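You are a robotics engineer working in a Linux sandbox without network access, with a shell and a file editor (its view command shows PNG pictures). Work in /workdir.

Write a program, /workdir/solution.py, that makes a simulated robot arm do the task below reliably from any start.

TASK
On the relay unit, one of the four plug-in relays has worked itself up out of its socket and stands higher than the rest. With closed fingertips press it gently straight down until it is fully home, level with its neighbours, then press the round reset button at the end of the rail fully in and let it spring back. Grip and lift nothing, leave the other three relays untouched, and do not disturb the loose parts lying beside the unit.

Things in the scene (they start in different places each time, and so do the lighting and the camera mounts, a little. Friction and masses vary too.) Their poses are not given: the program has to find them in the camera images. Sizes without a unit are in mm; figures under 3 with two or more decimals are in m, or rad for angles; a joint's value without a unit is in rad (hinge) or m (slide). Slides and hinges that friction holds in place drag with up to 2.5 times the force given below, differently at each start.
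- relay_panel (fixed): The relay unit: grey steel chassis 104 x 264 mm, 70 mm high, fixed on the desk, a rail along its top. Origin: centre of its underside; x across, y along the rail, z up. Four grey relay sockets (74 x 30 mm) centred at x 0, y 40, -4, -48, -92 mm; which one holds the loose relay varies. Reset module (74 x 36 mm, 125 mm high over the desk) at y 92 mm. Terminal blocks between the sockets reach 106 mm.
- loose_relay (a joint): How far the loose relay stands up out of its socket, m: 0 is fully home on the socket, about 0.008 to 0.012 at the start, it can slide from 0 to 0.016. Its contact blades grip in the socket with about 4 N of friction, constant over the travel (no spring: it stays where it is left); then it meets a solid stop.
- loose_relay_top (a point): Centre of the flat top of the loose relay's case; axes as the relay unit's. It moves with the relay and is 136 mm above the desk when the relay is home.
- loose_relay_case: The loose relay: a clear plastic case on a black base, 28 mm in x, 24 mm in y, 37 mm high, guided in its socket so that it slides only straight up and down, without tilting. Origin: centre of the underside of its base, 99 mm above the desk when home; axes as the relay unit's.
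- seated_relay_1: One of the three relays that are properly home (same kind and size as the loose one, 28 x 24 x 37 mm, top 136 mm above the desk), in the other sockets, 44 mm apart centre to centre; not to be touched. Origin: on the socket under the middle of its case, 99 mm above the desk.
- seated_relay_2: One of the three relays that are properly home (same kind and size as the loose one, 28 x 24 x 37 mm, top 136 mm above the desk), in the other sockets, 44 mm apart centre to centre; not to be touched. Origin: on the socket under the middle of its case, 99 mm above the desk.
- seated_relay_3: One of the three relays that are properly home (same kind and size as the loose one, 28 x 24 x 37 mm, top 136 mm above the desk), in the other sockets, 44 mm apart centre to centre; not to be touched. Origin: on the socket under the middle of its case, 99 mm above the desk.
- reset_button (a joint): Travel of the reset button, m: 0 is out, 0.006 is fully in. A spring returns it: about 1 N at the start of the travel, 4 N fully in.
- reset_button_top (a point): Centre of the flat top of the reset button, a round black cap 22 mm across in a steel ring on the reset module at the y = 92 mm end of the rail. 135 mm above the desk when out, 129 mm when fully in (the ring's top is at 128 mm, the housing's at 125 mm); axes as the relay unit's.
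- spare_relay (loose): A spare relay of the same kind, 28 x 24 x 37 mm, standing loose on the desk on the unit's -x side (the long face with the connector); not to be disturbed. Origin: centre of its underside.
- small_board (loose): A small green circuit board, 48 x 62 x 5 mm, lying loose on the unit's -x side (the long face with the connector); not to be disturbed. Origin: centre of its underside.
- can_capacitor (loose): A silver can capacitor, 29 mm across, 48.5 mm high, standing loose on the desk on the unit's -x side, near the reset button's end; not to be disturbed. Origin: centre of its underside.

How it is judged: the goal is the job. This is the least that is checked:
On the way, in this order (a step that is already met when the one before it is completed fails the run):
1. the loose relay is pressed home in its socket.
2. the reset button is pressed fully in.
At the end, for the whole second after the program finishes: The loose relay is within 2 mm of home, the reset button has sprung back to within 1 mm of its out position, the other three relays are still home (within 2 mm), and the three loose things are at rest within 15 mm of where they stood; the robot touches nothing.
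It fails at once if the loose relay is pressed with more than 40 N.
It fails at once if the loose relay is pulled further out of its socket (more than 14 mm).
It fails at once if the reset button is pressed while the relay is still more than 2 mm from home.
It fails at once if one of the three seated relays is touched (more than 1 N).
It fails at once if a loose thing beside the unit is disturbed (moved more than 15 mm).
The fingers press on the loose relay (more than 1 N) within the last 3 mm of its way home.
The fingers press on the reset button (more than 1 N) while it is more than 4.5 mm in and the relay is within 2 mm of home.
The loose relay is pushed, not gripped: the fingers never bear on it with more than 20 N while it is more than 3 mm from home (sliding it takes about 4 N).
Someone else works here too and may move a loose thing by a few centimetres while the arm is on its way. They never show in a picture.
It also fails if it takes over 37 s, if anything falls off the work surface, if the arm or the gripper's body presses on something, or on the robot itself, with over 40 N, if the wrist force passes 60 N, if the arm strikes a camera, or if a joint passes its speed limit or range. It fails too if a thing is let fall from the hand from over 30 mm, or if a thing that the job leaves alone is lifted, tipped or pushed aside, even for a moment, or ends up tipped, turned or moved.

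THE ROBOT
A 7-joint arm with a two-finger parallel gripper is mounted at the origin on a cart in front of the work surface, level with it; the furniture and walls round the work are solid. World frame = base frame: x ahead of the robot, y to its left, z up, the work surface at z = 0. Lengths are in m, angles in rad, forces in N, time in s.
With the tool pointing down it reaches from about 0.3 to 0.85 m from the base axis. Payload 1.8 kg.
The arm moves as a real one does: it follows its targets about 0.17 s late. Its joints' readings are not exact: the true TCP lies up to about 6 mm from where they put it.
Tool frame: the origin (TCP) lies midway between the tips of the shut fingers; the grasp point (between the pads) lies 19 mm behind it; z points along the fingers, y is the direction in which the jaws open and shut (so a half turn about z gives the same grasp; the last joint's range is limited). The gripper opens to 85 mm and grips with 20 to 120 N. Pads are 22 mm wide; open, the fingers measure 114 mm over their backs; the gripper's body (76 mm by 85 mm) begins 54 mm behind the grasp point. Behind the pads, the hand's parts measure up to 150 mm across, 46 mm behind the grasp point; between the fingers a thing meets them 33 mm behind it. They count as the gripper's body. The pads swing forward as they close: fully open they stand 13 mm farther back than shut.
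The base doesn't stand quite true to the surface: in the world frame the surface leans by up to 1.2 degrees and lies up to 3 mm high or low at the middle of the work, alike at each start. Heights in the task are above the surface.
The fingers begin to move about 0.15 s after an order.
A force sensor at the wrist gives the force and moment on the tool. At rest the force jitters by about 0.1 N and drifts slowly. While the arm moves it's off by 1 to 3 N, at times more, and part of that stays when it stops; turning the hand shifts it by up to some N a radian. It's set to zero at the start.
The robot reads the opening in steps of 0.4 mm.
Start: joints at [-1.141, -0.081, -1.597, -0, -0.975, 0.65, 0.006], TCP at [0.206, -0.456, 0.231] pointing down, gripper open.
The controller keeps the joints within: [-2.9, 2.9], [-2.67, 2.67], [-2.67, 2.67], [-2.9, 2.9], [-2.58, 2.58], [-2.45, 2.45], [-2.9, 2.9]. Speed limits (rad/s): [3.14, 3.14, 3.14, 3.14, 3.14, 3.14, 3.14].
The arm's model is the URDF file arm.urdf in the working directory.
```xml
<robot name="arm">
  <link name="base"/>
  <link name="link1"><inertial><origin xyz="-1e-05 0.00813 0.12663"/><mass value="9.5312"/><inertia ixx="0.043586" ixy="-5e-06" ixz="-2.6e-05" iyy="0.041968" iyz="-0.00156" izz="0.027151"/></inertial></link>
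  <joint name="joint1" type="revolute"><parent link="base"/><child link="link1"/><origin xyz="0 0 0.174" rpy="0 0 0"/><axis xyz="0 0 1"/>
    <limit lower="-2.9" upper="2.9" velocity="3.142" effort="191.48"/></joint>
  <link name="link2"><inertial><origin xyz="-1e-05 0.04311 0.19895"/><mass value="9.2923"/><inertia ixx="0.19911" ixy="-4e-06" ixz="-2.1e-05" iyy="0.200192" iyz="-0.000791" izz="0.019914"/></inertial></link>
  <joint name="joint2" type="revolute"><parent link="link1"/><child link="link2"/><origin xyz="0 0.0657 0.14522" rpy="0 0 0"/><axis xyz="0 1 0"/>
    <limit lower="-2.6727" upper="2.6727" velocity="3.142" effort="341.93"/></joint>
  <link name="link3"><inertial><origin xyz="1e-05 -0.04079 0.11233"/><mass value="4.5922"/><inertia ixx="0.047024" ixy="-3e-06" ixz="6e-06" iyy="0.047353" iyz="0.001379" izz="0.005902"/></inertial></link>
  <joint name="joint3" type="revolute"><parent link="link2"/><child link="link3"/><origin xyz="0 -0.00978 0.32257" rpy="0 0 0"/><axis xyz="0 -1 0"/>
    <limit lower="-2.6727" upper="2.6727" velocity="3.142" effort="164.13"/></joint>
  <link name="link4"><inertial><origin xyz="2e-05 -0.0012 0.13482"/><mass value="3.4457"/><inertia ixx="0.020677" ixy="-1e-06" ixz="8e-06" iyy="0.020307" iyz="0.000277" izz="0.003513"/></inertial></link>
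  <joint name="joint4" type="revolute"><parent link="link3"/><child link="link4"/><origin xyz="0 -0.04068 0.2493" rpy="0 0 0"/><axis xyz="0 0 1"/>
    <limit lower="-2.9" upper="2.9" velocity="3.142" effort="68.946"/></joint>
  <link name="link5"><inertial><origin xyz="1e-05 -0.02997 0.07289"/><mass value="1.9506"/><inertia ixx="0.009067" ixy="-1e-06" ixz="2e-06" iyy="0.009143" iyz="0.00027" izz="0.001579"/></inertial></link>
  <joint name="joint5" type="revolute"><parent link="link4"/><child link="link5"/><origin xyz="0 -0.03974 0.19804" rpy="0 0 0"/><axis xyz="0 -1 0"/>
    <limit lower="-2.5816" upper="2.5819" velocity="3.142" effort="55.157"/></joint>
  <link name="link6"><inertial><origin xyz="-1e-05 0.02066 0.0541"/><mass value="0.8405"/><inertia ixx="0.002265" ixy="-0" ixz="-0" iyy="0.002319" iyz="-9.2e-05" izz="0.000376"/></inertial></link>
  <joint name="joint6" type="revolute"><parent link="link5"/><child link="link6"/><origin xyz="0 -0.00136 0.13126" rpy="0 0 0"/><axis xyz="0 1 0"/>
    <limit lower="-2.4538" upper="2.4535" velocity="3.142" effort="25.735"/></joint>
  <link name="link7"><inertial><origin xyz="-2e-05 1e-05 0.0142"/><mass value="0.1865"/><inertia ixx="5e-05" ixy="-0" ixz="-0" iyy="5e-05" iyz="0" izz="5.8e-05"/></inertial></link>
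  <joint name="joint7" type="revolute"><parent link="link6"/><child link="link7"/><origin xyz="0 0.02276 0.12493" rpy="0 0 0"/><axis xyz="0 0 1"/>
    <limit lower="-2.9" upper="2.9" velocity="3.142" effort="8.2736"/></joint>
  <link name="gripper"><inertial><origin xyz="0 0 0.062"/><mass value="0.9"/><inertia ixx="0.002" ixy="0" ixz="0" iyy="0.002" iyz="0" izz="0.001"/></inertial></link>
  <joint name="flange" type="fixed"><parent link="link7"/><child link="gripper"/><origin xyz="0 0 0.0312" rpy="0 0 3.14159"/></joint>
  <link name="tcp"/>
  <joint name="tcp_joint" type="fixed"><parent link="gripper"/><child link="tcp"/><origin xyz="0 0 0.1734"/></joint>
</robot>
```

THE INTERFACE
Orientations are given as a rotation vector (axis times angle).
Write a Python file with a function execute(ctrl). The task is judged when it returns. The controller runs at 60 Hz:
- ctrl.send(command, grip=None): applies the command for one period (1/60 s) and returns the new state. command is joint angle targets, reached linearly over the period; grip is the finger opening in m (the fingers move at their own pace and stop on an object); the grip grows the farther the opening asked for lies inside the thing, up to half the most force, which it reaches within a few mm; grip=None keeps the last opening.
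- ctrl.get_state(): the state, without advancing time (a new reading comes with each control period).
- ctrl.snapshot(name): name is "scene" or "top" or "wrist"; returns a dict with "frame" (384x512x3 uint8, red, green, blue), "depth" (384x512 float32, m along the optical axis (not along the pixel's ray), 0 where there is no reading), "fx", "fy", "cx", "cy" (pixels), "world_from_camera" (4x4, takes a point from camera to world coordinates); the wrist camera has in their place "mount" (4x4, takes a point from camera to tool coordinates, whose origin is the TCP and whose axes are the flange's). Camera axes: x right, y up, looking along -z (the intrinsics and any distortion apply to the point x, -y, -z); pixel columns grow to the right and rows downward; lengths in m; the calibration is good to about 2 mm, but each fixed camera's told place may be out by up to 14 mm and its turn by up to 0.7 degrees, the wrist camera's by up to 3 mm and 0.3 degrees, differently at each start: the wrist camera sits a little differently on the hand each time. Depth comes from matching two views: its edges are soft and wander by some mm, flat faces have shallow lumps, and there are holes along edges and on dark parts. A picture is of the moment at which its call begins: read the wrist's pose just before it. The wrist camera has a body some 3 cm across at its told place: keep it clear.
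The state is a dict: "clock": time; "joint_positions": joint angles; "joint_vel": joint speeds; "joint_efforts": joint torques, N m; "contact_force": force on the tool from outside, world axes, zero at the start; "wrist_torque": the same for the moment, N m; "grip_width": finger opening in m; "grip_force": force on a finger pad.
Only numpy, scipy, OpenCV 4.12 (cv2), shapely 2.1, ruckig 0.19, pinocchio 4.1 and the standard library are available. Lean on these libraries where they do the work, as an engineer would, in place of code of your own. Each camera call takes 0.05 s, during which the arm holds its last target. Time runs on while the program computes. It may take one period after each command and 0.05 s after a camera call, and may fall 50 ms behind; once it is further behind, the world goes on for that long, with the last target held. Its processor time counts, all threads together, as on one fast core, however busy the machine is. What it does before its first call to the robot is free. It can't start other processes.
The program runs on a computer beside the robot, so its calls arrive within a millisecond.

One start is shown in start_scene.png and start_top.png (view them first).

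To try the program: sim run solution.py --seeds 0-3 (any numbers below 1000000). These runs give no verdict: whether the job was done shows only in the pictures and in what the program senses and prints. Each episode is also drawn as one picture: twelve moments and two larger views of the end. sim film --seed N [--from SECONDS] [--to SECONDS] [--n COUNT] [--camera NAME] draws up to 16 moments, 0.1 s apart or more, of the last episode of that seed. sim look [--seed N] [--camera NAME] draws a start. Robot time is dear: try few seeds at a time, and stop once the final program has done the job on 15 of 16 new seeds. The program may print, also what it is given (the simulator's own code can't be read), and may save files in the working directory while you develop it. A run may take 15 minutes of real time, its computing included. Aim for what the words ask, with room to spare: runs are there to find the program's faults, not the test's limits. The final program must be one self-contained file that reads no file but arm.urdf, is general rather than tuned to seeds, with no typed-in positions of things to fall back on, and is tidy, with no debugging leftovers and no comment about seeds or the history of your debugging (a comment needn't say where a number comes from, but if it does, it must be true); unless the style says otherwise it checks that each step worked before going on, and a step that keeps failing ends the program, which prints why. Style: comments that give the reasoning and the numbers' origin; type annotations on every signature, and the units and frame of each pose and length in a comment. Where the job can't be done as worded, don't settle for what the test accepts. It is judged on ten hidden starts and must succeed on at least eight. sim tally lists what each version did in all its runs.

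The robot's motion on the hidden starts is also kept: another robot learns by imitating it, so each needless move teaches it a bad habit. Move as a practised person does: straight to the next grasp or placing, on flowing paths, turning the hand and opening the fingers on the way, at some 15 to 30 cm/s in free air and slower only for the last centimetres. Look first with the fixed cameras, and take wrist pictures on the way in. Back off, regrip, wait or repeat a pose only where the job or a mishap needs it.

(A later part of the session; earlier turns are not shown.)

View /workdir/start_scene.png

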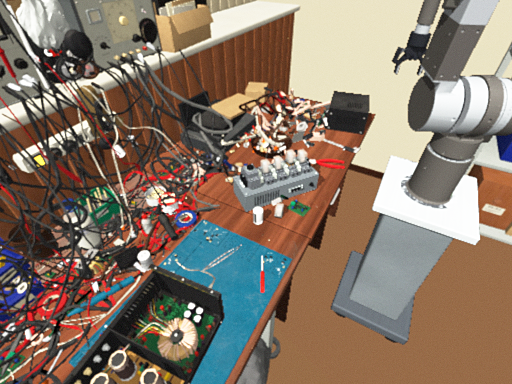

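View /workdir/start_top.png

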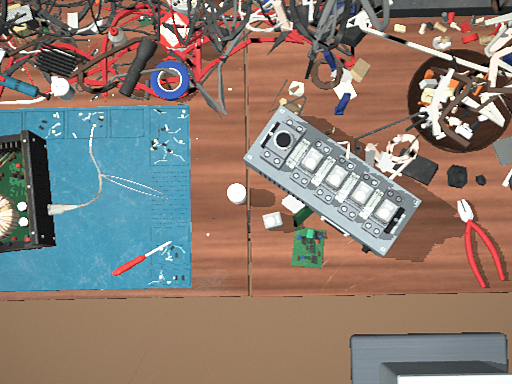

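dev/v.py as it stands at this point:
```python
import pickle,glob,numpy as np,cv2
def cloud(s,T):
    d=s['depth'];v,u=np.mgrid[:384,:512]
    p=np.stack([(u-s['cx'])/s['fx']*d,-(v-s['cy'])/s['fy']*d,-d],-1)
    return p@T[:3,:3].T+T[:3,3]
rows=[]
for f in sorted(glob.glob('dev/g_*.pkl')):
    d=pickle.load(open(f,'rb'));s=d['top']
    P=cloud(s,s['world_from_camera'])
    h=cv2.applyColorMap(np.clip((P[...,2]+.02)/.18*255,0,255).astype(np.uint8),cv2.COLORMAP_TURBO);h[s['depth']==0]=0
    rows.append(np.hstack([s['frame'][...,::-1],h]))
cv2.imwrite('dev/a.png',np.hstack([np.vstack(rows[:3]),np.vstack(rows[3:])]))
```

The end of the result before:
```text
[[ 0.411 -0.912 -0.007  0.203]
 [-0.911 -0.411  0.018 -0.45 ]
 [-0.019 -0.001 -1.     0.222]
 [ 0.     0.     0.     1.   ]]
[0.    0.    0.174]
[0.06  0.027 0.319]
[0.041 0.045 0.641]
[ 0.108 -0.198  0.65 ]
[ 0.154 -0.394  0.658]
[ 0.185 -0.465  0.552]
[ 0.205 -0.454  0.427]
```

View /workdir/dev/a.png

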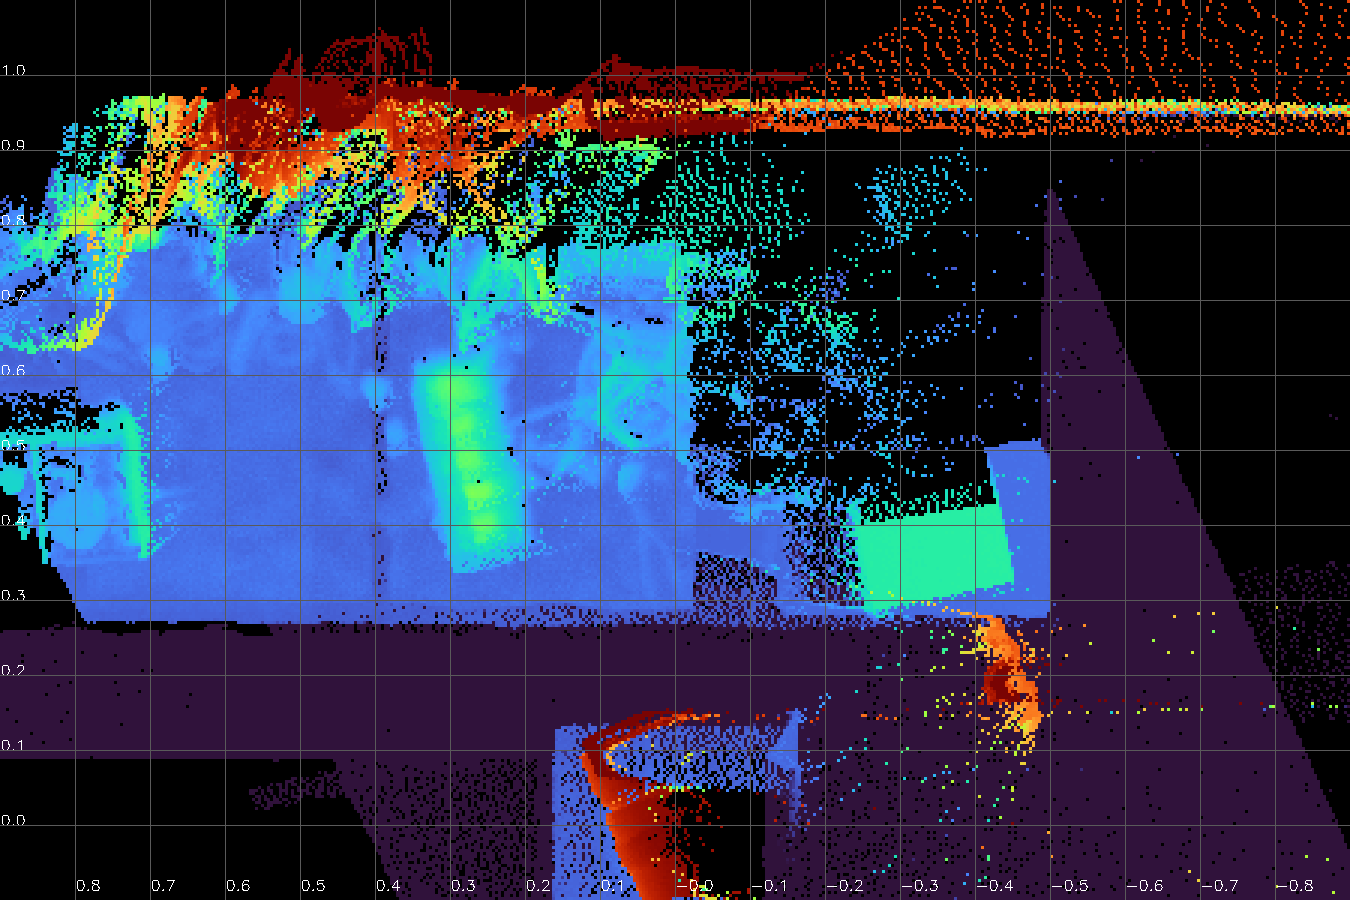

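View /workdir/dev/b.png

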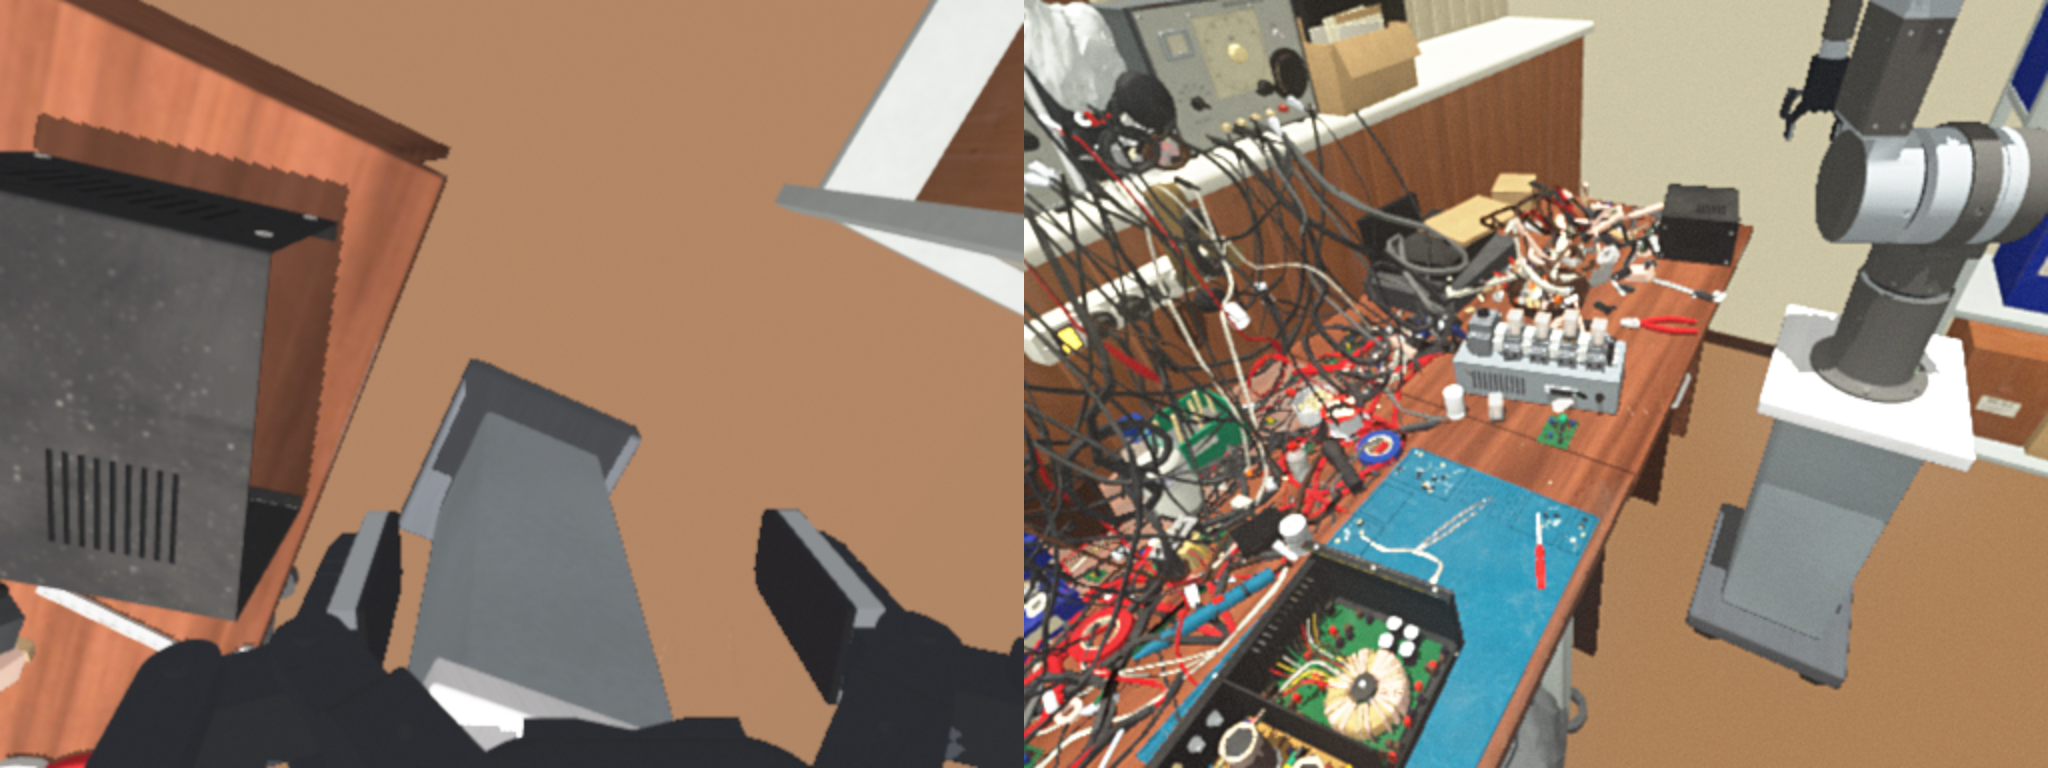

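```bash
cd /workdir; cat > dev/coarse.py <<'E'
import numpy as np, cv2, time
from scipy import ndimage
def cloud(s,T):
    d=s['depth'];v,u=np.mgrid[:384,:512]
    p=np.stack([(u-s['cx'])/s['fx']*d,-(v-s['cy'])/s['fy']*d,-d],-1)
    return p@T[:3,:3].T+T[:3,3]
RY=(.04,-.004,-.048,-.092)
def model(x,y):
    h=np.zeros_like(x)
    def box(cy,sx,sy,z): h[(abs(x)<sx/2)&(abs(y-cy)<sy/2)]=z
    box(0,.104,.264,.07); box(-.026,.074,.162,.099); box(.092,.074,.036,.125)
    for r in RY: box(r,.028,.024,.136)
    return h
def coarse(s):
    P=cloud(s,s['world_from_camera'])[s['depth']>0]
    P=P[(P[:,2]>-.04)&(P[:,2]<.3)]
    c=.004;o=P[:,:2].min(0);ij=((P[:,:2]-o)/c).astype(int);sh=ij.max(0)+1
    k=ij[:,0]*sh[1]+ij[:,1];n=np.bincount(k,minlength=sh.prod());H=(np.bincount(k,P[:,2],sh.prod())/np.maximum(n,1)).reshape(sh).astype(np.float32)
    e=(n==0).reshape(sh);idx=ndimage.distance_transform_edt(e,return_distances=False,return_indices=True);H=H[tuple(idx)]
    H=np.pad(H,15)
    g=np.arange(-38,39)*c;X,Y=np.meshgrid(g,g,indexing='ij');res=[]
    for a in np.radians(np.arange(0,360,4)):
        t=model(X*np.cos(a)+Y*np.sin(a),-X*np.sin(a)+Y*np.cos(a)).astype(np.float32)
        r=cv2.matchTemplate(H,cv2.GaussianBlur(t,(0,0),1.2),cv2.TM_CCOEFF_NORMED);_,m,_,l=cv2.minMaxLoc(r)
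        res.append((m,a,o[0]+(l[1]+38.5-15)*c,o[1]+(l[0]+38.5-15)*c))
    res=np.array(res);b=res[:,0].argmax()
    return res[b],res[(b+45)%90]
if __name__=='__main__':
    import glob,pickle
    for f in sorted(glob.glob('dev/g_*.pkl')):
        t=time.time();print(coarse(pickle.load(open(f,'rb'))['top']),time.time()-t)
E
python3 dev/coarse.py
(cat dev/coarse.py | sed '/^if __name__/,$d'; cat <<'E'
import pinocchio as pin, pickle
from scipy.spatial.transform import Rotation as Rot
m=pin.buildModelFromUrdf('arm.urdf');D=m.createData();F=m.getFrameId('tcp')
def fk(q):
    pin.framesForwardKinematics(m,D,q);return D.oMf[F].homogeneous.copy()
Q0=np.array([-1.141,-0.081,-1.597,0,-0.975,0.65,0.006])
def ik(q,p,yaw):
    R=Rot.from_euler('xz',[np.pi,yaw]).as_matrix()
    for i in range(3):
        T=fk(q);J=pin.computeFrameJacobian(m,D,q,F,pin.LOCAL_WORLD_ALIGNED)
        e=np.r_[p-T[:3,3],pin.log3(R@T[:3,:3].T)];Ji=np.linalg.pinv(J)
        q=q+Ji@e
    return q
def execute(ctrl):
    log=[];pics=[]
    top=ctrl.snapshot('top');(sc,a,x,y),_=coarse(top)
    a=(a+np.pi)%(2*np.pi)-np.pi
    q=Q0.copy();T=fk(q);cur=np.r_[T[:3,3],np.arctan2(T[1,0],T[0,0])]
    def go(t,dur):
        nonlocal q,cur
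        n=int(dur*60)
        for i in range(1,n+1):
            u=i/n;u=u**3*(10-15*u+6*u*u);p=cur+(t-cur)*u
            q=ik(q,p[:3],p[3]);s=ctrl.send(q,0.);log.append((q,p,s))
        cur=t
    def pic():
        s=ctrl.get_state();w=ctrl.snapshot('wrist');w['T']=fk(s['joint_positions']);pics.append(w)
    go(cur,.5)
    c=np.array([x,y])-.026*np.array([-np.sin(a),np.cos(a)])
    go(np.r_[c,.26,a],4);pic();go(cur,.8);pic()
    for z in(.22,.18):
        go(np.r_[c,z,a],.8);go(cur,.5);pic()
    pickle.dump(dict(log=log,pics=pics,top=top,co=(x,y,a)),open(f"/workdir/dev/p_{int(top['world_from_camera'][0,3]*1e6)}.pkl",'wb'))
E
) > dev/probe.py; sim run dev/probe.py --seeds 0-2
```

```text
(array([0.94569808, 5.02654825, 0.51144925, 0.32727714]), array([0.93871838, 1.88495559, 0.51144925, 0.32727714])) 0.1138913631439209
(array([0.94525176, 5.02654825, 0.47462189, 0.27954561]), array([0.93922812, 1.88495559, 0.47462189, 0.27954561])) 0.09092116355895996
(array([0.93336195, 5.58505361, 0.46890638, 0.26471198]), array([0.92980659, 2.44346095, 0.46490638, 0.26071198])) 0.08699536323547363
(array([0.94944769, 4.95673508, 0.49613279, 0.30623003]), array([0.94313687, 1.81514242, 0.49613279, 0.30623003])) 0.09745049476623535
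(array([0.94046742, 5.3756141 , 0.45428639, 0.25726943]), array([0.93459529, 2.23402144, 0.45028639, 0.25726943])) 0.10758709907531738
(array([0.94261259, 4.88692191, 0.49637019, 0.27306105]), array([0.93548274, 1.74532925, 0.49237019, 0.27306105])) 0.12064003944396973
seed 0: ran (9.45 s)
  peaks (forces smoothed over 0.04 s; joint_speed as a share of its limit): {'wrist_N': 0.87, 'joint_speed': 0.36}
seed 1: ran (9.45 s)
  peaks (forces smoothed over 0.04 s; joint_speed as a share of its limit): {'wrist_N': 0.89, 'joint_speed': 0.32}
seed 2: ran (9.45 s)
  peaks (forces smoothed over 0.04 s; joint_speed as a share of its limit): {'wrist_N': 0.88, 'joint_speed': 0.35}
seed 0 drawn, picture: /workdir/pics/film_9_0.png
seed 1 drawn, picture: /workdir/pics/film_9_1.png
seed 2 drawn, picture: /workdir/pics/film_9_2.png
3 run
```

```bash
cd /workdir; cat > dev/v3.py <<'E'
import pickle,glob,numpy as np,cv2
from probe import *
np.set_printoptions(precision=4,suppress=True,linewidth=200)
rows=[]
for f in sorted(glob.glob('dev/p_*.pkl')):
    d=pickle.load(open(f,'rb'));r=[]
    for s in (d['pics'][1],d['pics'][3]):
        P=cloud(s,s['T']@s['mount'])
        h=cv2.applyColorMap(np.clip((P[...,2]-.06)/.1*255,0,255).astype(np.uint8),cv2.COLORMAP_TURBO);h[s['depth']==0]=0
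        r+=[s['frame'][...,::-1],h]
    rows.append(np.hstack(r))
cv2.imwrite('dev/a.png',np.vstack(rows))
for q,p,s in d['log'][::12]:
    print(round(s['clock'],2),p,(fk(s['joint_positions'])[:3,3]-p[:3])*1e3,s['contact_force'],s['grip_width'])
print(q,s['joint_positions']-q)
E
python3 dev/v3.py
```

View /workdir/dev/a.png

View /workdir/pics/film_9_0.png

```text
0.07 [ 0.2056 -0.4561  0.2313 -1.147 ] [-2.3911  6.8462 -9.9287] [ 0.2353  0.3748 -0.771 ] 0.08556
0.27 [ 0.2056 -0.4561  0.2313 -1.147 ] [-2.33    6.6025 -9.6297] [-0.2513 -0.0418 -0.8903] 0.077748
0.47 [ 0.2056 -0.4561  0.2313 -1.147 ] [-0.8047  3.3554 -4.7126] [-0.2135  0.0788 -0.4786] 0.049104
0.67 [ 0.2057 -0.4559  0.2313 -1.1471] [ 0.0609  1.0663 -1.3344] [-0.0642  0.2212 -0.1187] 0.017484
0.87 [ 0.2068 -0.4529  0.2314 -1.1481] [-1.2069 -2.4283 -0.3313] [-0.0738  0.0096 -0.4921] 0.0
1.07 [ 0.2103 -0.4433  0.2318 -1.1514] [ -2.2263 -11.6925   3.4409] [-0.1301  0.1063  0.2496] 0.0
1.27 [ 0.2171 -0.4247  0.2325 -1.1578] [ -5.1407 -16.4223   0.7387] [-0.3948 -0.0408 -0.2415] 0.0
1.47 [ 0.2276 -0.3959  0.2336 -1.1676] [ -8.0323 -23.594   -0.2038] [-0.0535 -0.2908 -0.3729] 0.0
1.67 [ 0.2419 -0.3567  0.2352 -1.1811] [-10.9399 -31.6128  -0.5034] [ 0.1694 -0.5183 -0.1649] 0.0
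1.87 [ 0.2597 -0.3079  0.2371 -1.1978] [-13.5592 -39.5162  -0.3795] [ 0.2574 -0.2866 -0.2132] 0.0
2.07 [ 0.2804 -0.2509  0.2394 -1.2173] [-15.7266 -46.2379  -0.2583] [-0.0005 -0.7302 -0.6172] 0.0
2.27 [ 0.3035 -0.1878  0.2419 -1.239 ] [-17.2954 -51.3554  -0.173 ] [-0.2872  0.4683  0.437 ] 0.0
2.47 [ 0.3279 -0.1209  0.2445 -1.2619] [-18.2212 -54.5438  -0.1318] [-0.0838  0.2874 -0.0651] 0.0
2.67 [ 0.3527 -0.0529  0.2472 -1.2852] [-18.1242 -55.7653  -0.642 ] [ 0.7077 -0.0733 -0.0689] 0.0
2.87 [ 0.3769  0.0136  0.2498 -1.308 ] [-22.2413 -53.9351  -2.7259] [ 0.1237 -0.5541  0.0547] 0.0
3.07 [ 0.3996  0.0759  0.2523 -1.3294] [-21.245  -51.2257  -2.5235] [0.0108 0.7153 0.0551] 0.0
3.27 [ 0.4199  0.1316  0.2545 -1.3485] [-19.7892 -46.3384  -2.47  ] [0.3932 0.0022 0.519 ] 0.0
3.47 [ 0.4372  0.1789  0.2564 -1.3647] [-17.6773 -39.7039  -2.4656] [-0.008   0.2959 -0.1842] 0.0
3.67 [ 0.4508  0.2164  0.2578 -1.3775] [-15.0494 -31.8452  -2.4865] [-0.2725  0.1878 -0.3858] 0.0
3.87 [ 0.4607  0.2434  0.2589 -1.3868] [-12.158  -23.4309  -2.4827] [ 0.6075  0.498  -0.5445] 0.0
4.07 [ 0.4669  0.2604  0.2596 -1.3926] [ -7.7192 -14.6948  -1.5977] [0.2469 0.0121 0.6231] 0.0
4.27 [ 0.4699  0.2687  0.2599 -1.3955] [-3.4419 -7.1747 -0.8285] [ 0.4433 -0.2355 -0.1098] 0.0
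4.47 [ 0.4707  0.2709  0.26   -1.3962] [-0.9537 -2.3866 -0.2883] [ 0.2376  0.2801 -0.4525] 0.0
4.72 [ 0.4708  0.271   0.26   -1.3963] [-0.0834 -0.4386  0.0588] [-0.0415  0.001  -0.1207] 0.0
4.92 [ 0.4708  0.271   0.26   -1.3963] [ 0.0292 -0.2568  0.0723] [ 0.0507  0.04   -0.136 ] 0.0
5.12 [ 0.4708  0.271   0.26   -1.3963] [ 0.0504 -0.1669  0.0209] [-0.1064 -0.0371 -0.2707] 0.0
5.32 [ 0.4708  0.271   0.26   -1.3963] [ 0.0581 -0.1334  0.0086] [-0.1152 -0.1001 -0.2138] 0.0
5.57 [ 0.4708  0.271   0.259  -1.3963] [ 0.0665 -0.1202  0.991 ] [-0.1002 -0.1287 -0.184 ] 0.0
5.77 [ 0.4708  0.271   0.2476 -1.3963] [ 0.7372  0.2668 12.2516] [-0.2572 -0.3947  0.1841] 0.0
5.97 [ 0.4708  0.271   0.2297 -1.3963] [ 0.8457  0.3209 15.7289] [ 0.7677 -0.0463  0.698 ] 0.0
6.17 [ 0.4708  0.271   0.2204 -1.3963] [-0.2262 -0.2627  6.763 ] [-0.0977 -0.0668 -0.098 ] 0.0
6.37 [ 0.4708  0.271   0.22   -1.3963] [-0.0708 -0.171   0.7238] [ 0.1056  0.1225 -0.3188] 0.0
6.57 [ 0.4708  0.271   0.22   -1.3963] [0.2719 0.0039 0.4278] [ 0.0023 -0.0147 -0.1526] 0.0
6.82 [ 0.4708  0.271   0.22   -1.3963] [ 0.1485 -0.0599  0.1894] [ 0.1055  0.2512 -0.149 ] 0.0
7.02 [ 0.4708  0.271   0.2149 -1.3963] [ 0.1726 -0.0628  4.9029] [-0.0948  0.1553  0.0492] 0.0
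7.22 [ 0.4708  0.271   0.1984 -1.3963] [ 0.4034  0.0771 13.2923] [-0.0038  0.5986 -0.009 ] 0.0
7.42 [ 0.4708  0.271   0.1833 -1.3963] [-0.2478 -0.2854 10.939 ] [-0.4141  0.167  -0.0651] 0.0
7.62 [ 0.4708  0.271   0.18   -1.3963] [-0.4653 -0.4048  1.9681] [ 0.2035  0.1734 -0.6914] 0.0
7.82 [ 0.4708  0.271   0.18   -1.3963] [0.3035 0.0234 0.5515] [ 0.3599  0.3937 -0.1752] 0.0
8.02 [ 0.4708  0.271   0.18   -1.3963] [ 0.2312 -0.0225  0.3049] [ 0.2776  0.1272 -0.1464] 0.0
[ 0.5281  0.0633 -1.5628  0.     -0.8968  0.6188  1.9243] [-0.     -0.0002  0.0003 -0.0003  0.      0.      0.    ]
```

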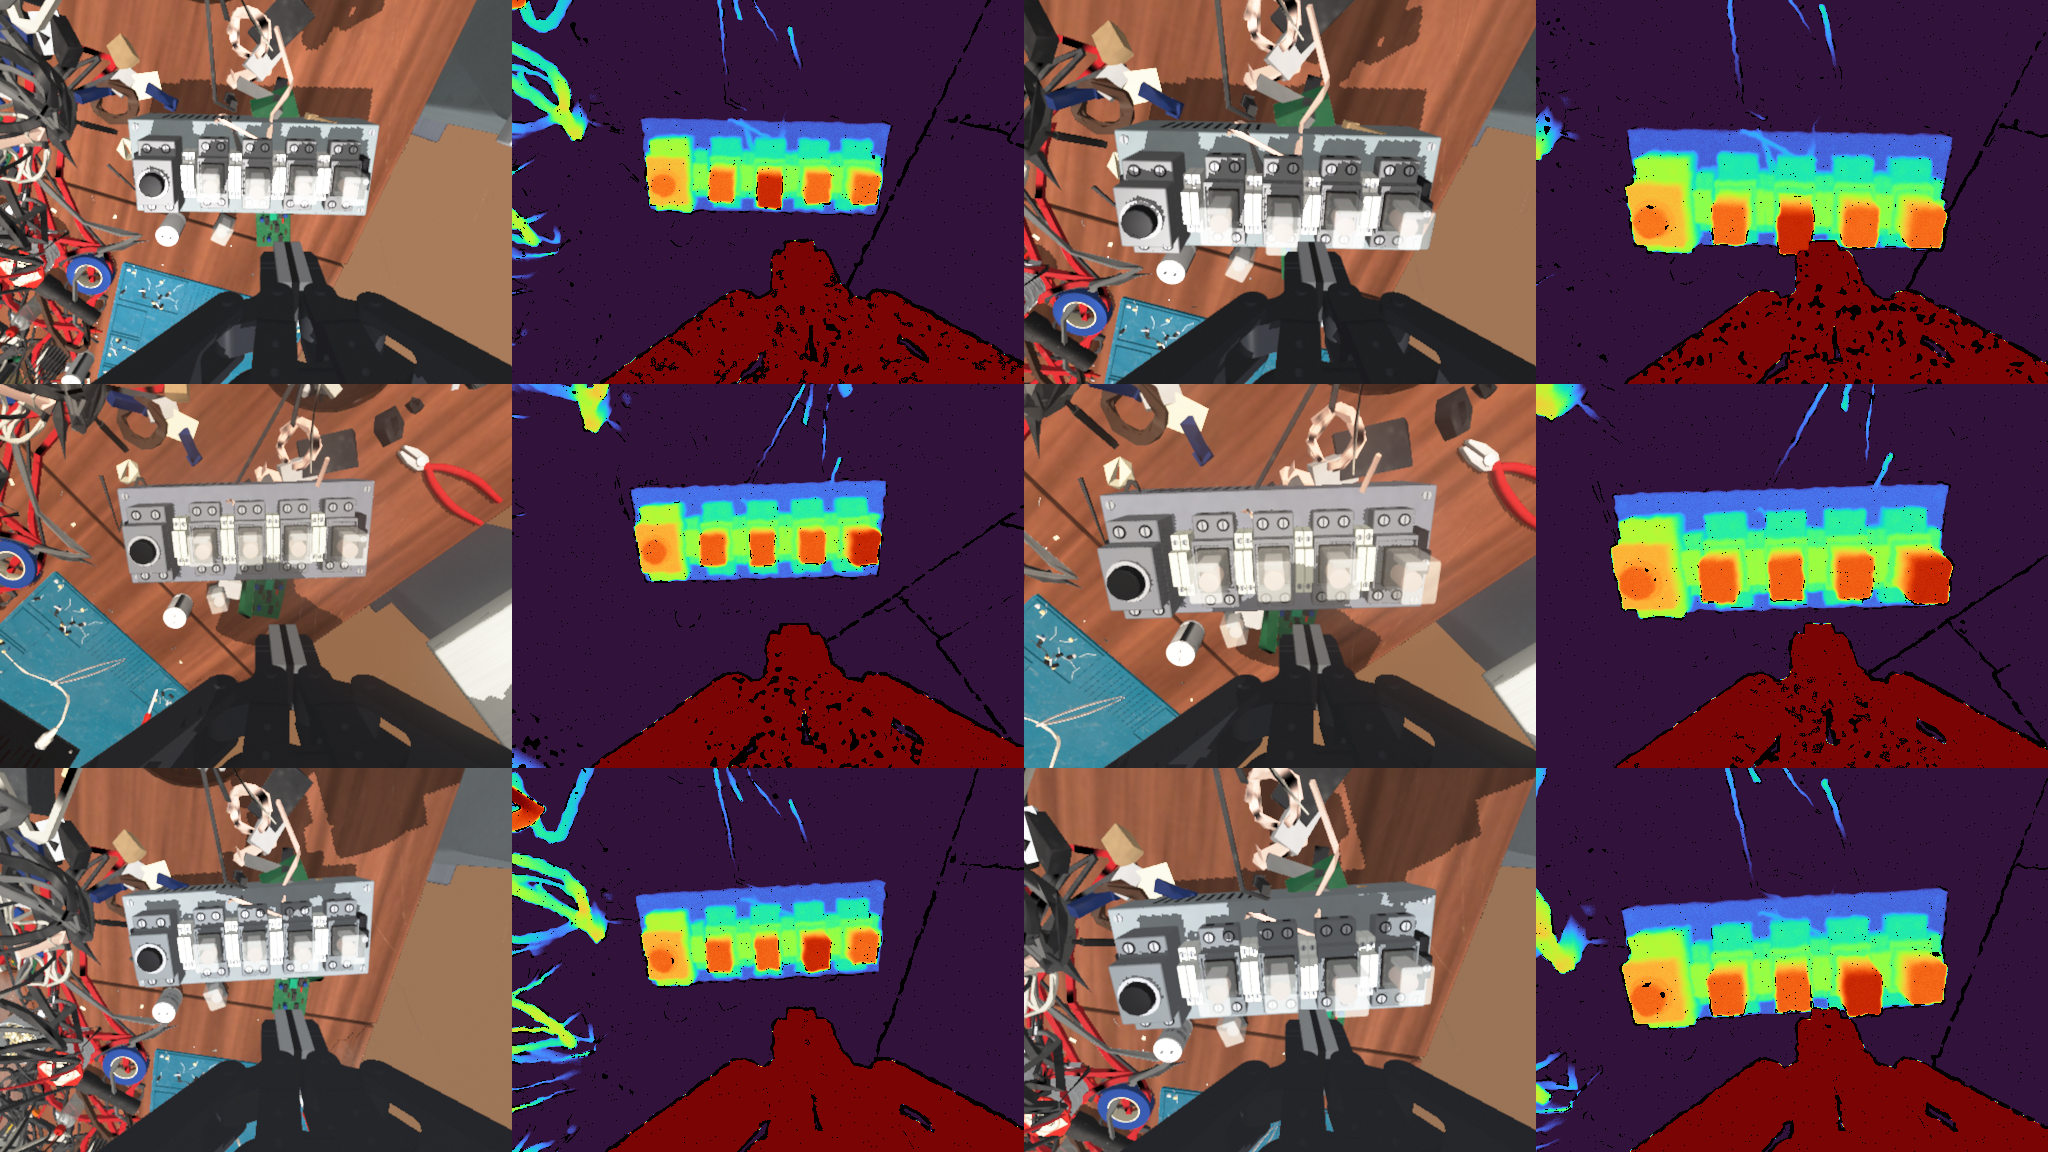

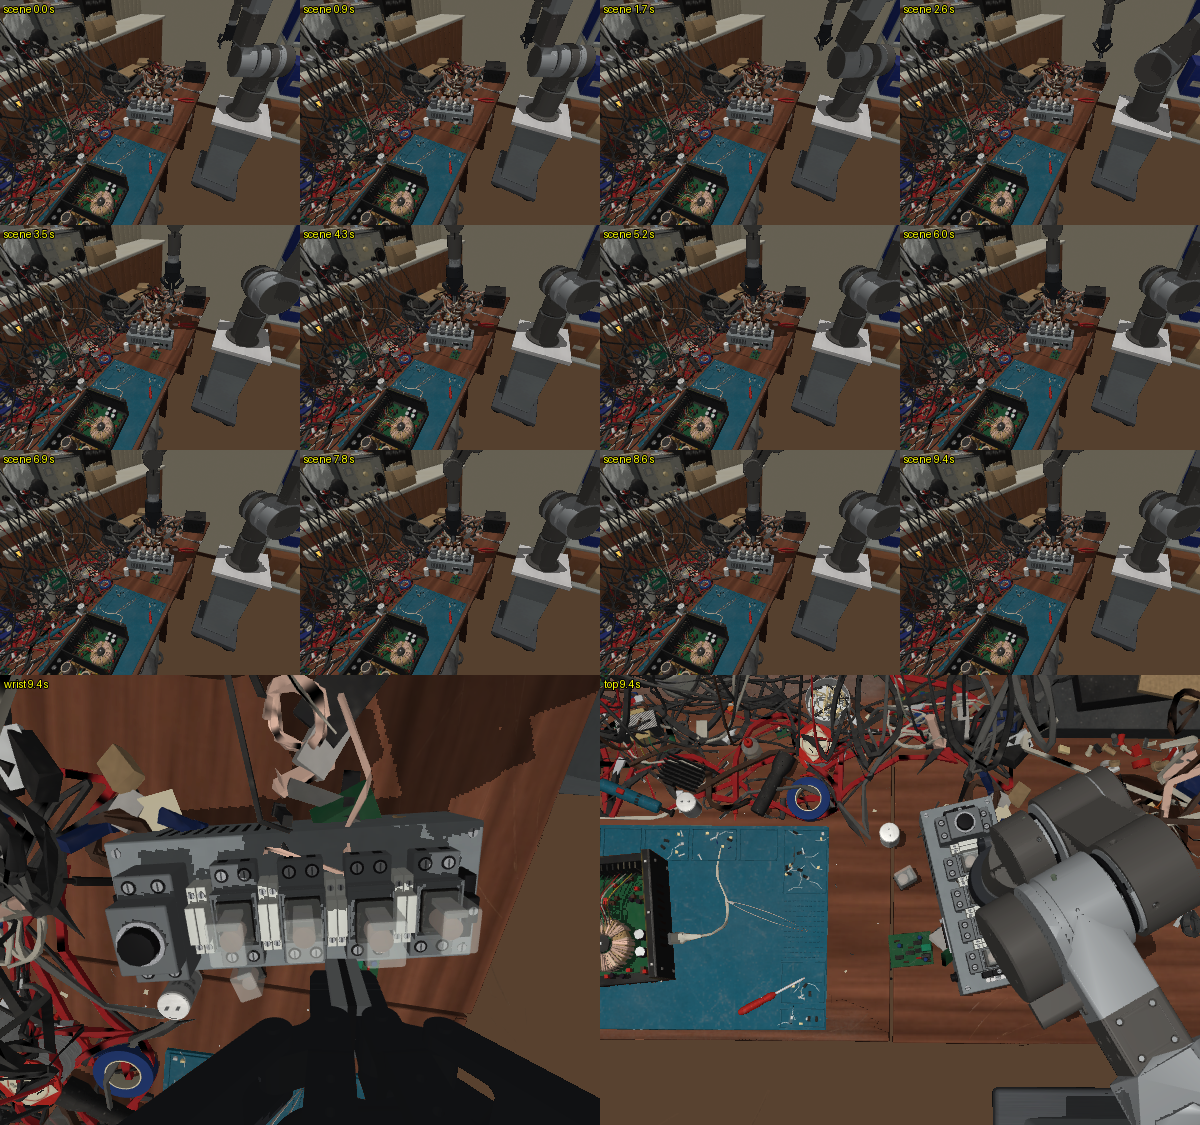

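```bash
cd /workdir; cat > dev/v4.py <<'E'
import pickle,glob,numpy as np,cv2
from probe import *
np.set_printoptions(precision=4,suppress=True,linewidth=200)
rows=[]
for f in sorted(glob.glob('dev/p_*.pkl')):
    d=pickle.load(open(f,'rb'));r=[];x,y,a=d['co']
    R=Rot.from_euler('z',a).as_matrix()
    for s,T in ((d['top'],d['top']['world_from_camera']),(d['pics'][1],None),(d['pics'][3],None)):
        if T is None:T=s['T']@s['mount']
        P=(cloud(s,T)[s['depth']>0]-[x,y,0])@R
        c=.002;H=np.zeros((80,170));i=((P[:,0]+.08)/c).astype(int);j=((P[:,1]+.16)/c).astype(int);ok=(i>=0)&(i<80)&(j>=0)&(j<170)&(P[:,2]<.17)
        np.maximum.at(H,(i[ok],j[ok]),P[ok,2])
        h=cv2.applyColorMap(np.clip((H-.06)/.1*255,0,255).astype(np.uint8),cv2.COLORMAP_TURBO);h[H==0]=0
        r.append(cv2.resize(h,None,fx=4,fy=4,interpolation=0))
    rows.append(np.hstack(r))
    if len(rows)==1:
        np.set_printoptions(threshold=100000,linewidth=400);print((H[8:72:2,14:150:3]*1e3).round().astype(int))
    s=d['pics'][3];P=cloud(s,s['mount'])[s['depth']>0];P=P[(P[:,2]<.01)&(P[:,2]>-.015)&(abs(P[:,1])<.03)&(abs(P[:,0])<.03)]
    print('tip',np.percentile(P,[1,50,99],axis=0)*1e3)
    s=d['pics'][0];P=cloud(s,s['T']@s['mount'])[s['depth']>0];U=(P-[x,y,0])@R
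    for z in(.14,.16,.18,.2,.23):
        k=(P[:,2]>z)&(U[:,1]>.11);dd=np.hypot(U[k,0],U[k,1]-.092)
        print(z,np.sort(dd)[5] if k.sum()>5 else None)
cv2.imwrite('dev/a.png',np.vstack(rows))
E
python3 dev/v4.py
```

View /workdir/dev/a.png

```text
[[  0   0   0   0   0   0   0  65   0   0   0   0  62   0   0   0   0   0   0   0   0   0   0   0   0   0   0   0  60   0   0   0   0   0   0  61   0   0   0   0   0   0   0   0   0   0]
 [ 72   0   0   0   0   0   0   0  72   0   0   0   0   0   0   0   0   0   0   0 137   0  66   0 132   0  64   0  65   0   0   0   0   0  61   0   0   0   0   0   0   0   0   0   0   0]
 [  0  80   0   0   0   0   0  75   0   0   0   0   0   0   0   0   0   0   0   0   0   0   0  70  70   0   0   0  73   0   0   0  70  69   0   0   0   0   0   0  81   0   0   0   0   0]
 [  0   0   0   0   0   0   0  81   0   0   0   0  88   0   0   0   0   0   0   0   0   0   0  72  72   0   0   0   0  80   0   0  72  72  92   0   0   0   0   0   0   0   0   0   0   0]
 [  0   0   0   0  87   0   0  85  90   0   0   0   0  86   0  73  72   0   0   0   0   0   0  71  71   0  84  86   0   0   0   0  72  73  99  97   0   0   0   0   0   0   0   0   0   0]
 [  0   0   0   0   0  94  94  94   0   0   0   0   0  93   0   0  76   0   0   0   0   0   0  74  73 164  90  95   0   0   0   0  73  96 104   0   0 103 101   0   0   0   0   0   0   0]
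 [  0   0   0   0   0  96  96  95  96   0   0   0 132   0   0  83  90   0   0   0   0   0  91   0  79  94  94   0   0   0   0   0   0 110 110 110 111 108   0   0   0   0  87   0   0   0]
 [  0   0   0   0   0 103  96  95  97   0   0   0   0 109 100  89   0   0   0   0   0 123 105  85  87  95   0   0   0   0   0   0  84 111 114   0   0 112 111 107   0   0   0   0   0   0]
 [  0   0   0   0   0 118  98  99  99   0   0   0   0 125 109  96   0 105   0   0   0   0  97  94  93  95   0   0   0   0   0  91  92 119 118   0 118   0 116   0   0   0   0   0   0   0]
 [  0 115   0 126   0   0 122 104 101 110   0   0 126 139 103 100  99 104   0   0   0   0 102  98  99  98   0   0   0   0   0  99  98 125 125 124 123   0 123   0   0   0   0   0   0   0]
 [  0   0   0   0 132 133 133 104 104 114 128   0   0 133 125 102 100 112   0   0 141 141 105 100 101 104 129 128   0   0   0 100  99 127 128 127 127 127 126 118   0   0   0   0   0   0]
 [105   0   0 135 138 139 138 105 108 114 131 138 139 138 137 107 106 113   0   0 148 147 106 105 105 108   0 136 135   0 109 104 103 127 127 129 128 128 127   0   0   0  85   0   0  58]
 [  0   0   0 135 139 139 138 105 109 113 128 138 139 139 156 108 108 115   0 151 151 150 104 108 107 118 139 138 138 127 108 108 107 128 129 133 134 133 127   0   0   0   0  76  67   0]
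 [  0   0   0   0 139 138 140 103 108   0 128 139 139 139 169 108 108 118   0 159 150 150 104 107 108 132 139 138 138   0 113 107 107 127 134 137 137 135 129   0   0   0   0   0   0   0]
 [ 95 115 126 132 139 139 139 105 108 112   0 139 138 139 137 108 108 112 154 150 151 150 107 108 107 136 139 138 138 125 109 108 107 127 138 137 137 136   0 120   0  99  89   0   0   0]
 [ 98 106   0 136 139 139 139 105 108 113 131 139 138 139 138 107 108 107 164 150 150 150 105 108 109 139 138 139 139   0 111 107 107 128 137 138 137 137 127   0   0   0   0   0   0   0]
 [  0 105 112 135 140 139 139 103 107 108   0 139 138 138 138 108 107 106 150 150 150 150 107 109 108 137 139 139 138 127 108 107 104 128 138 138 137 136 127 118   0   0   0   0   0  42]
 [  0 100 103 128 138 138 139 104 108 108 109 139 139 139 137 107 108 105 151 150 150 150 106 108 108 137 139 138 139 124 108 109 107 127 133 137 137 131 127 120   0   0   0   0  47  37]
 [ 89 100 100 104 104 103 104 105 100 100 103 103 103 103 103  99  99 103 103 147 144 147 103 101 105 115 137 137 138 103 108 107 105 128 127 131 130 128 127   0 110   0   0  60   0  36]
 [ 73  98 100 103 104 105 104 104 100 101 104 104 105 104 105 101  99 103 105 104 104 104 103 100  98 104 105 105 105 104  99  99  99 128 127 127 128 128 127 118 109   0   0   0   0   0]
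 [ 73   0  90  95  96  96  96  96  99  99  96  97  95  96  95  99  99  98  96  95  96  95  98 100  97  96  96  96  95  95 100  99  96 127 128 128 128 127 128 102   0   0  70  58   0   0]
 [ 72  79  92  96  96  96  97  95  73  84  96  97  95  97  97  72  72  95  96  96  96  96  93  85  90  96  96  95  96  95  82  74  72 112 112 111 112 112 111 102   0   0  70   0   0   0]
 [ 71  76   0  95  95  95  96  96  73  82  96  96  95  97  96  73  73  94  96  96  96  97  90  87  72  96  96  95  97  94  78  72  72 111 113 111 111 113 111 102   0   0   0  59   0   0]
 [ 72  73  81  95  94  95  96  95  73  76  96  95  95  96  95  73  72  95  95  95  97  95  74  87  73  96  95  95  95  95  76  73  72 112 112 112 111 113 111 101  87  72  70   0   0   0]
 [ 73  72  72  73  73  72  73  73  72  73  73  73  72  72  73  73  73  81  73  72  84  85  75  86  73  91  94  92  94  95  72  72  72 111 111 111 111 111 110  79  72  72  71   0   0   0]
 [ 73  72  72  72  72  72  73  73  72  73  72  72  72  72  72  72  72  77  73  72  72  75  83  82  73  72  73  73  73  72  72  72  72  72  72  72  73  73  72  72  72  72  69  60   0   0]
 [ 72  72  73  72  72  73  73  73  73  72  72  72  72  73  72  72  73  75  72  72  73  73  73  84  78  72  72  73  73  72  73  73  72  72  72  73  72  72  73  72  72  74  70  58  48   0]
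 [ 65  65  69  66  61  67  71  70  71  70  71  72  71  72  71  72  72  72  71  73  71  72  73  73  84  82  74  73  72  72  74  72  73  72  72  72  72  73  72  72  72  73  68  59  49  34]
 [  2   2   2   2   3   3   3   6  35  35   2   0  26  28  26  38  44  67  32  34  33   3   5  38  76  82  81  64  51  63  65  64  70  71  70  65  57  69  70  70  71  71  69  30  22  22]
 [  1   3   2   2   3   3   2   3   3   2   1  15  28  30  31  44  55  35  35  37  37   2   3   2   0  31  13   4   3   3   2   3   3   1   2   2  22  14   0   2   2   3   3   2  23  20]
 [  3   1   3   3   2   3   1   2   3   1   2  13  31  32  34  47  62  37  37  38  35   6   3   3  70   0  32  16   4   2   2   3   4   3   2   3  25  24  15   4   2   2   2  25  25  21]
 [  2   2   2   2   3   2   2   3   2   2   3   9  35  35  37  53  59  39  38  35  32   3   3   3  49  65  54  37  19   2   3   3   4   2   2   3  30  30  21   8   2   2   3  24  25  20]]
tip [[-22.5017 -23.9779 -14.9315]
 [  5.8883   0.406  -10.23  ]
 [  9.4008  22.4843   8.595 ]]
0.14 0.15978710612824898
0.16 None
0.18 None
0.2 None
0.23 None
tip [[-21.4782 -17.5871 -14.9018]
 [  7.3771  -2.4163 -10.7991]
 [ 10.7611  20.2517   8.8741]]
0.14 None
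0.16 None
0.18 None
0.2 None
0.23 None
tip [[-21.0064 -15.078  -14.9044]
 [  7.1262   0.5747 -10.699 ]
 [  9.927   23.2943   8.2037]]
0.14 0.12924401170594643
0.16 0.13627253024680364
0.18 None
0.2 None
0.23 None
```

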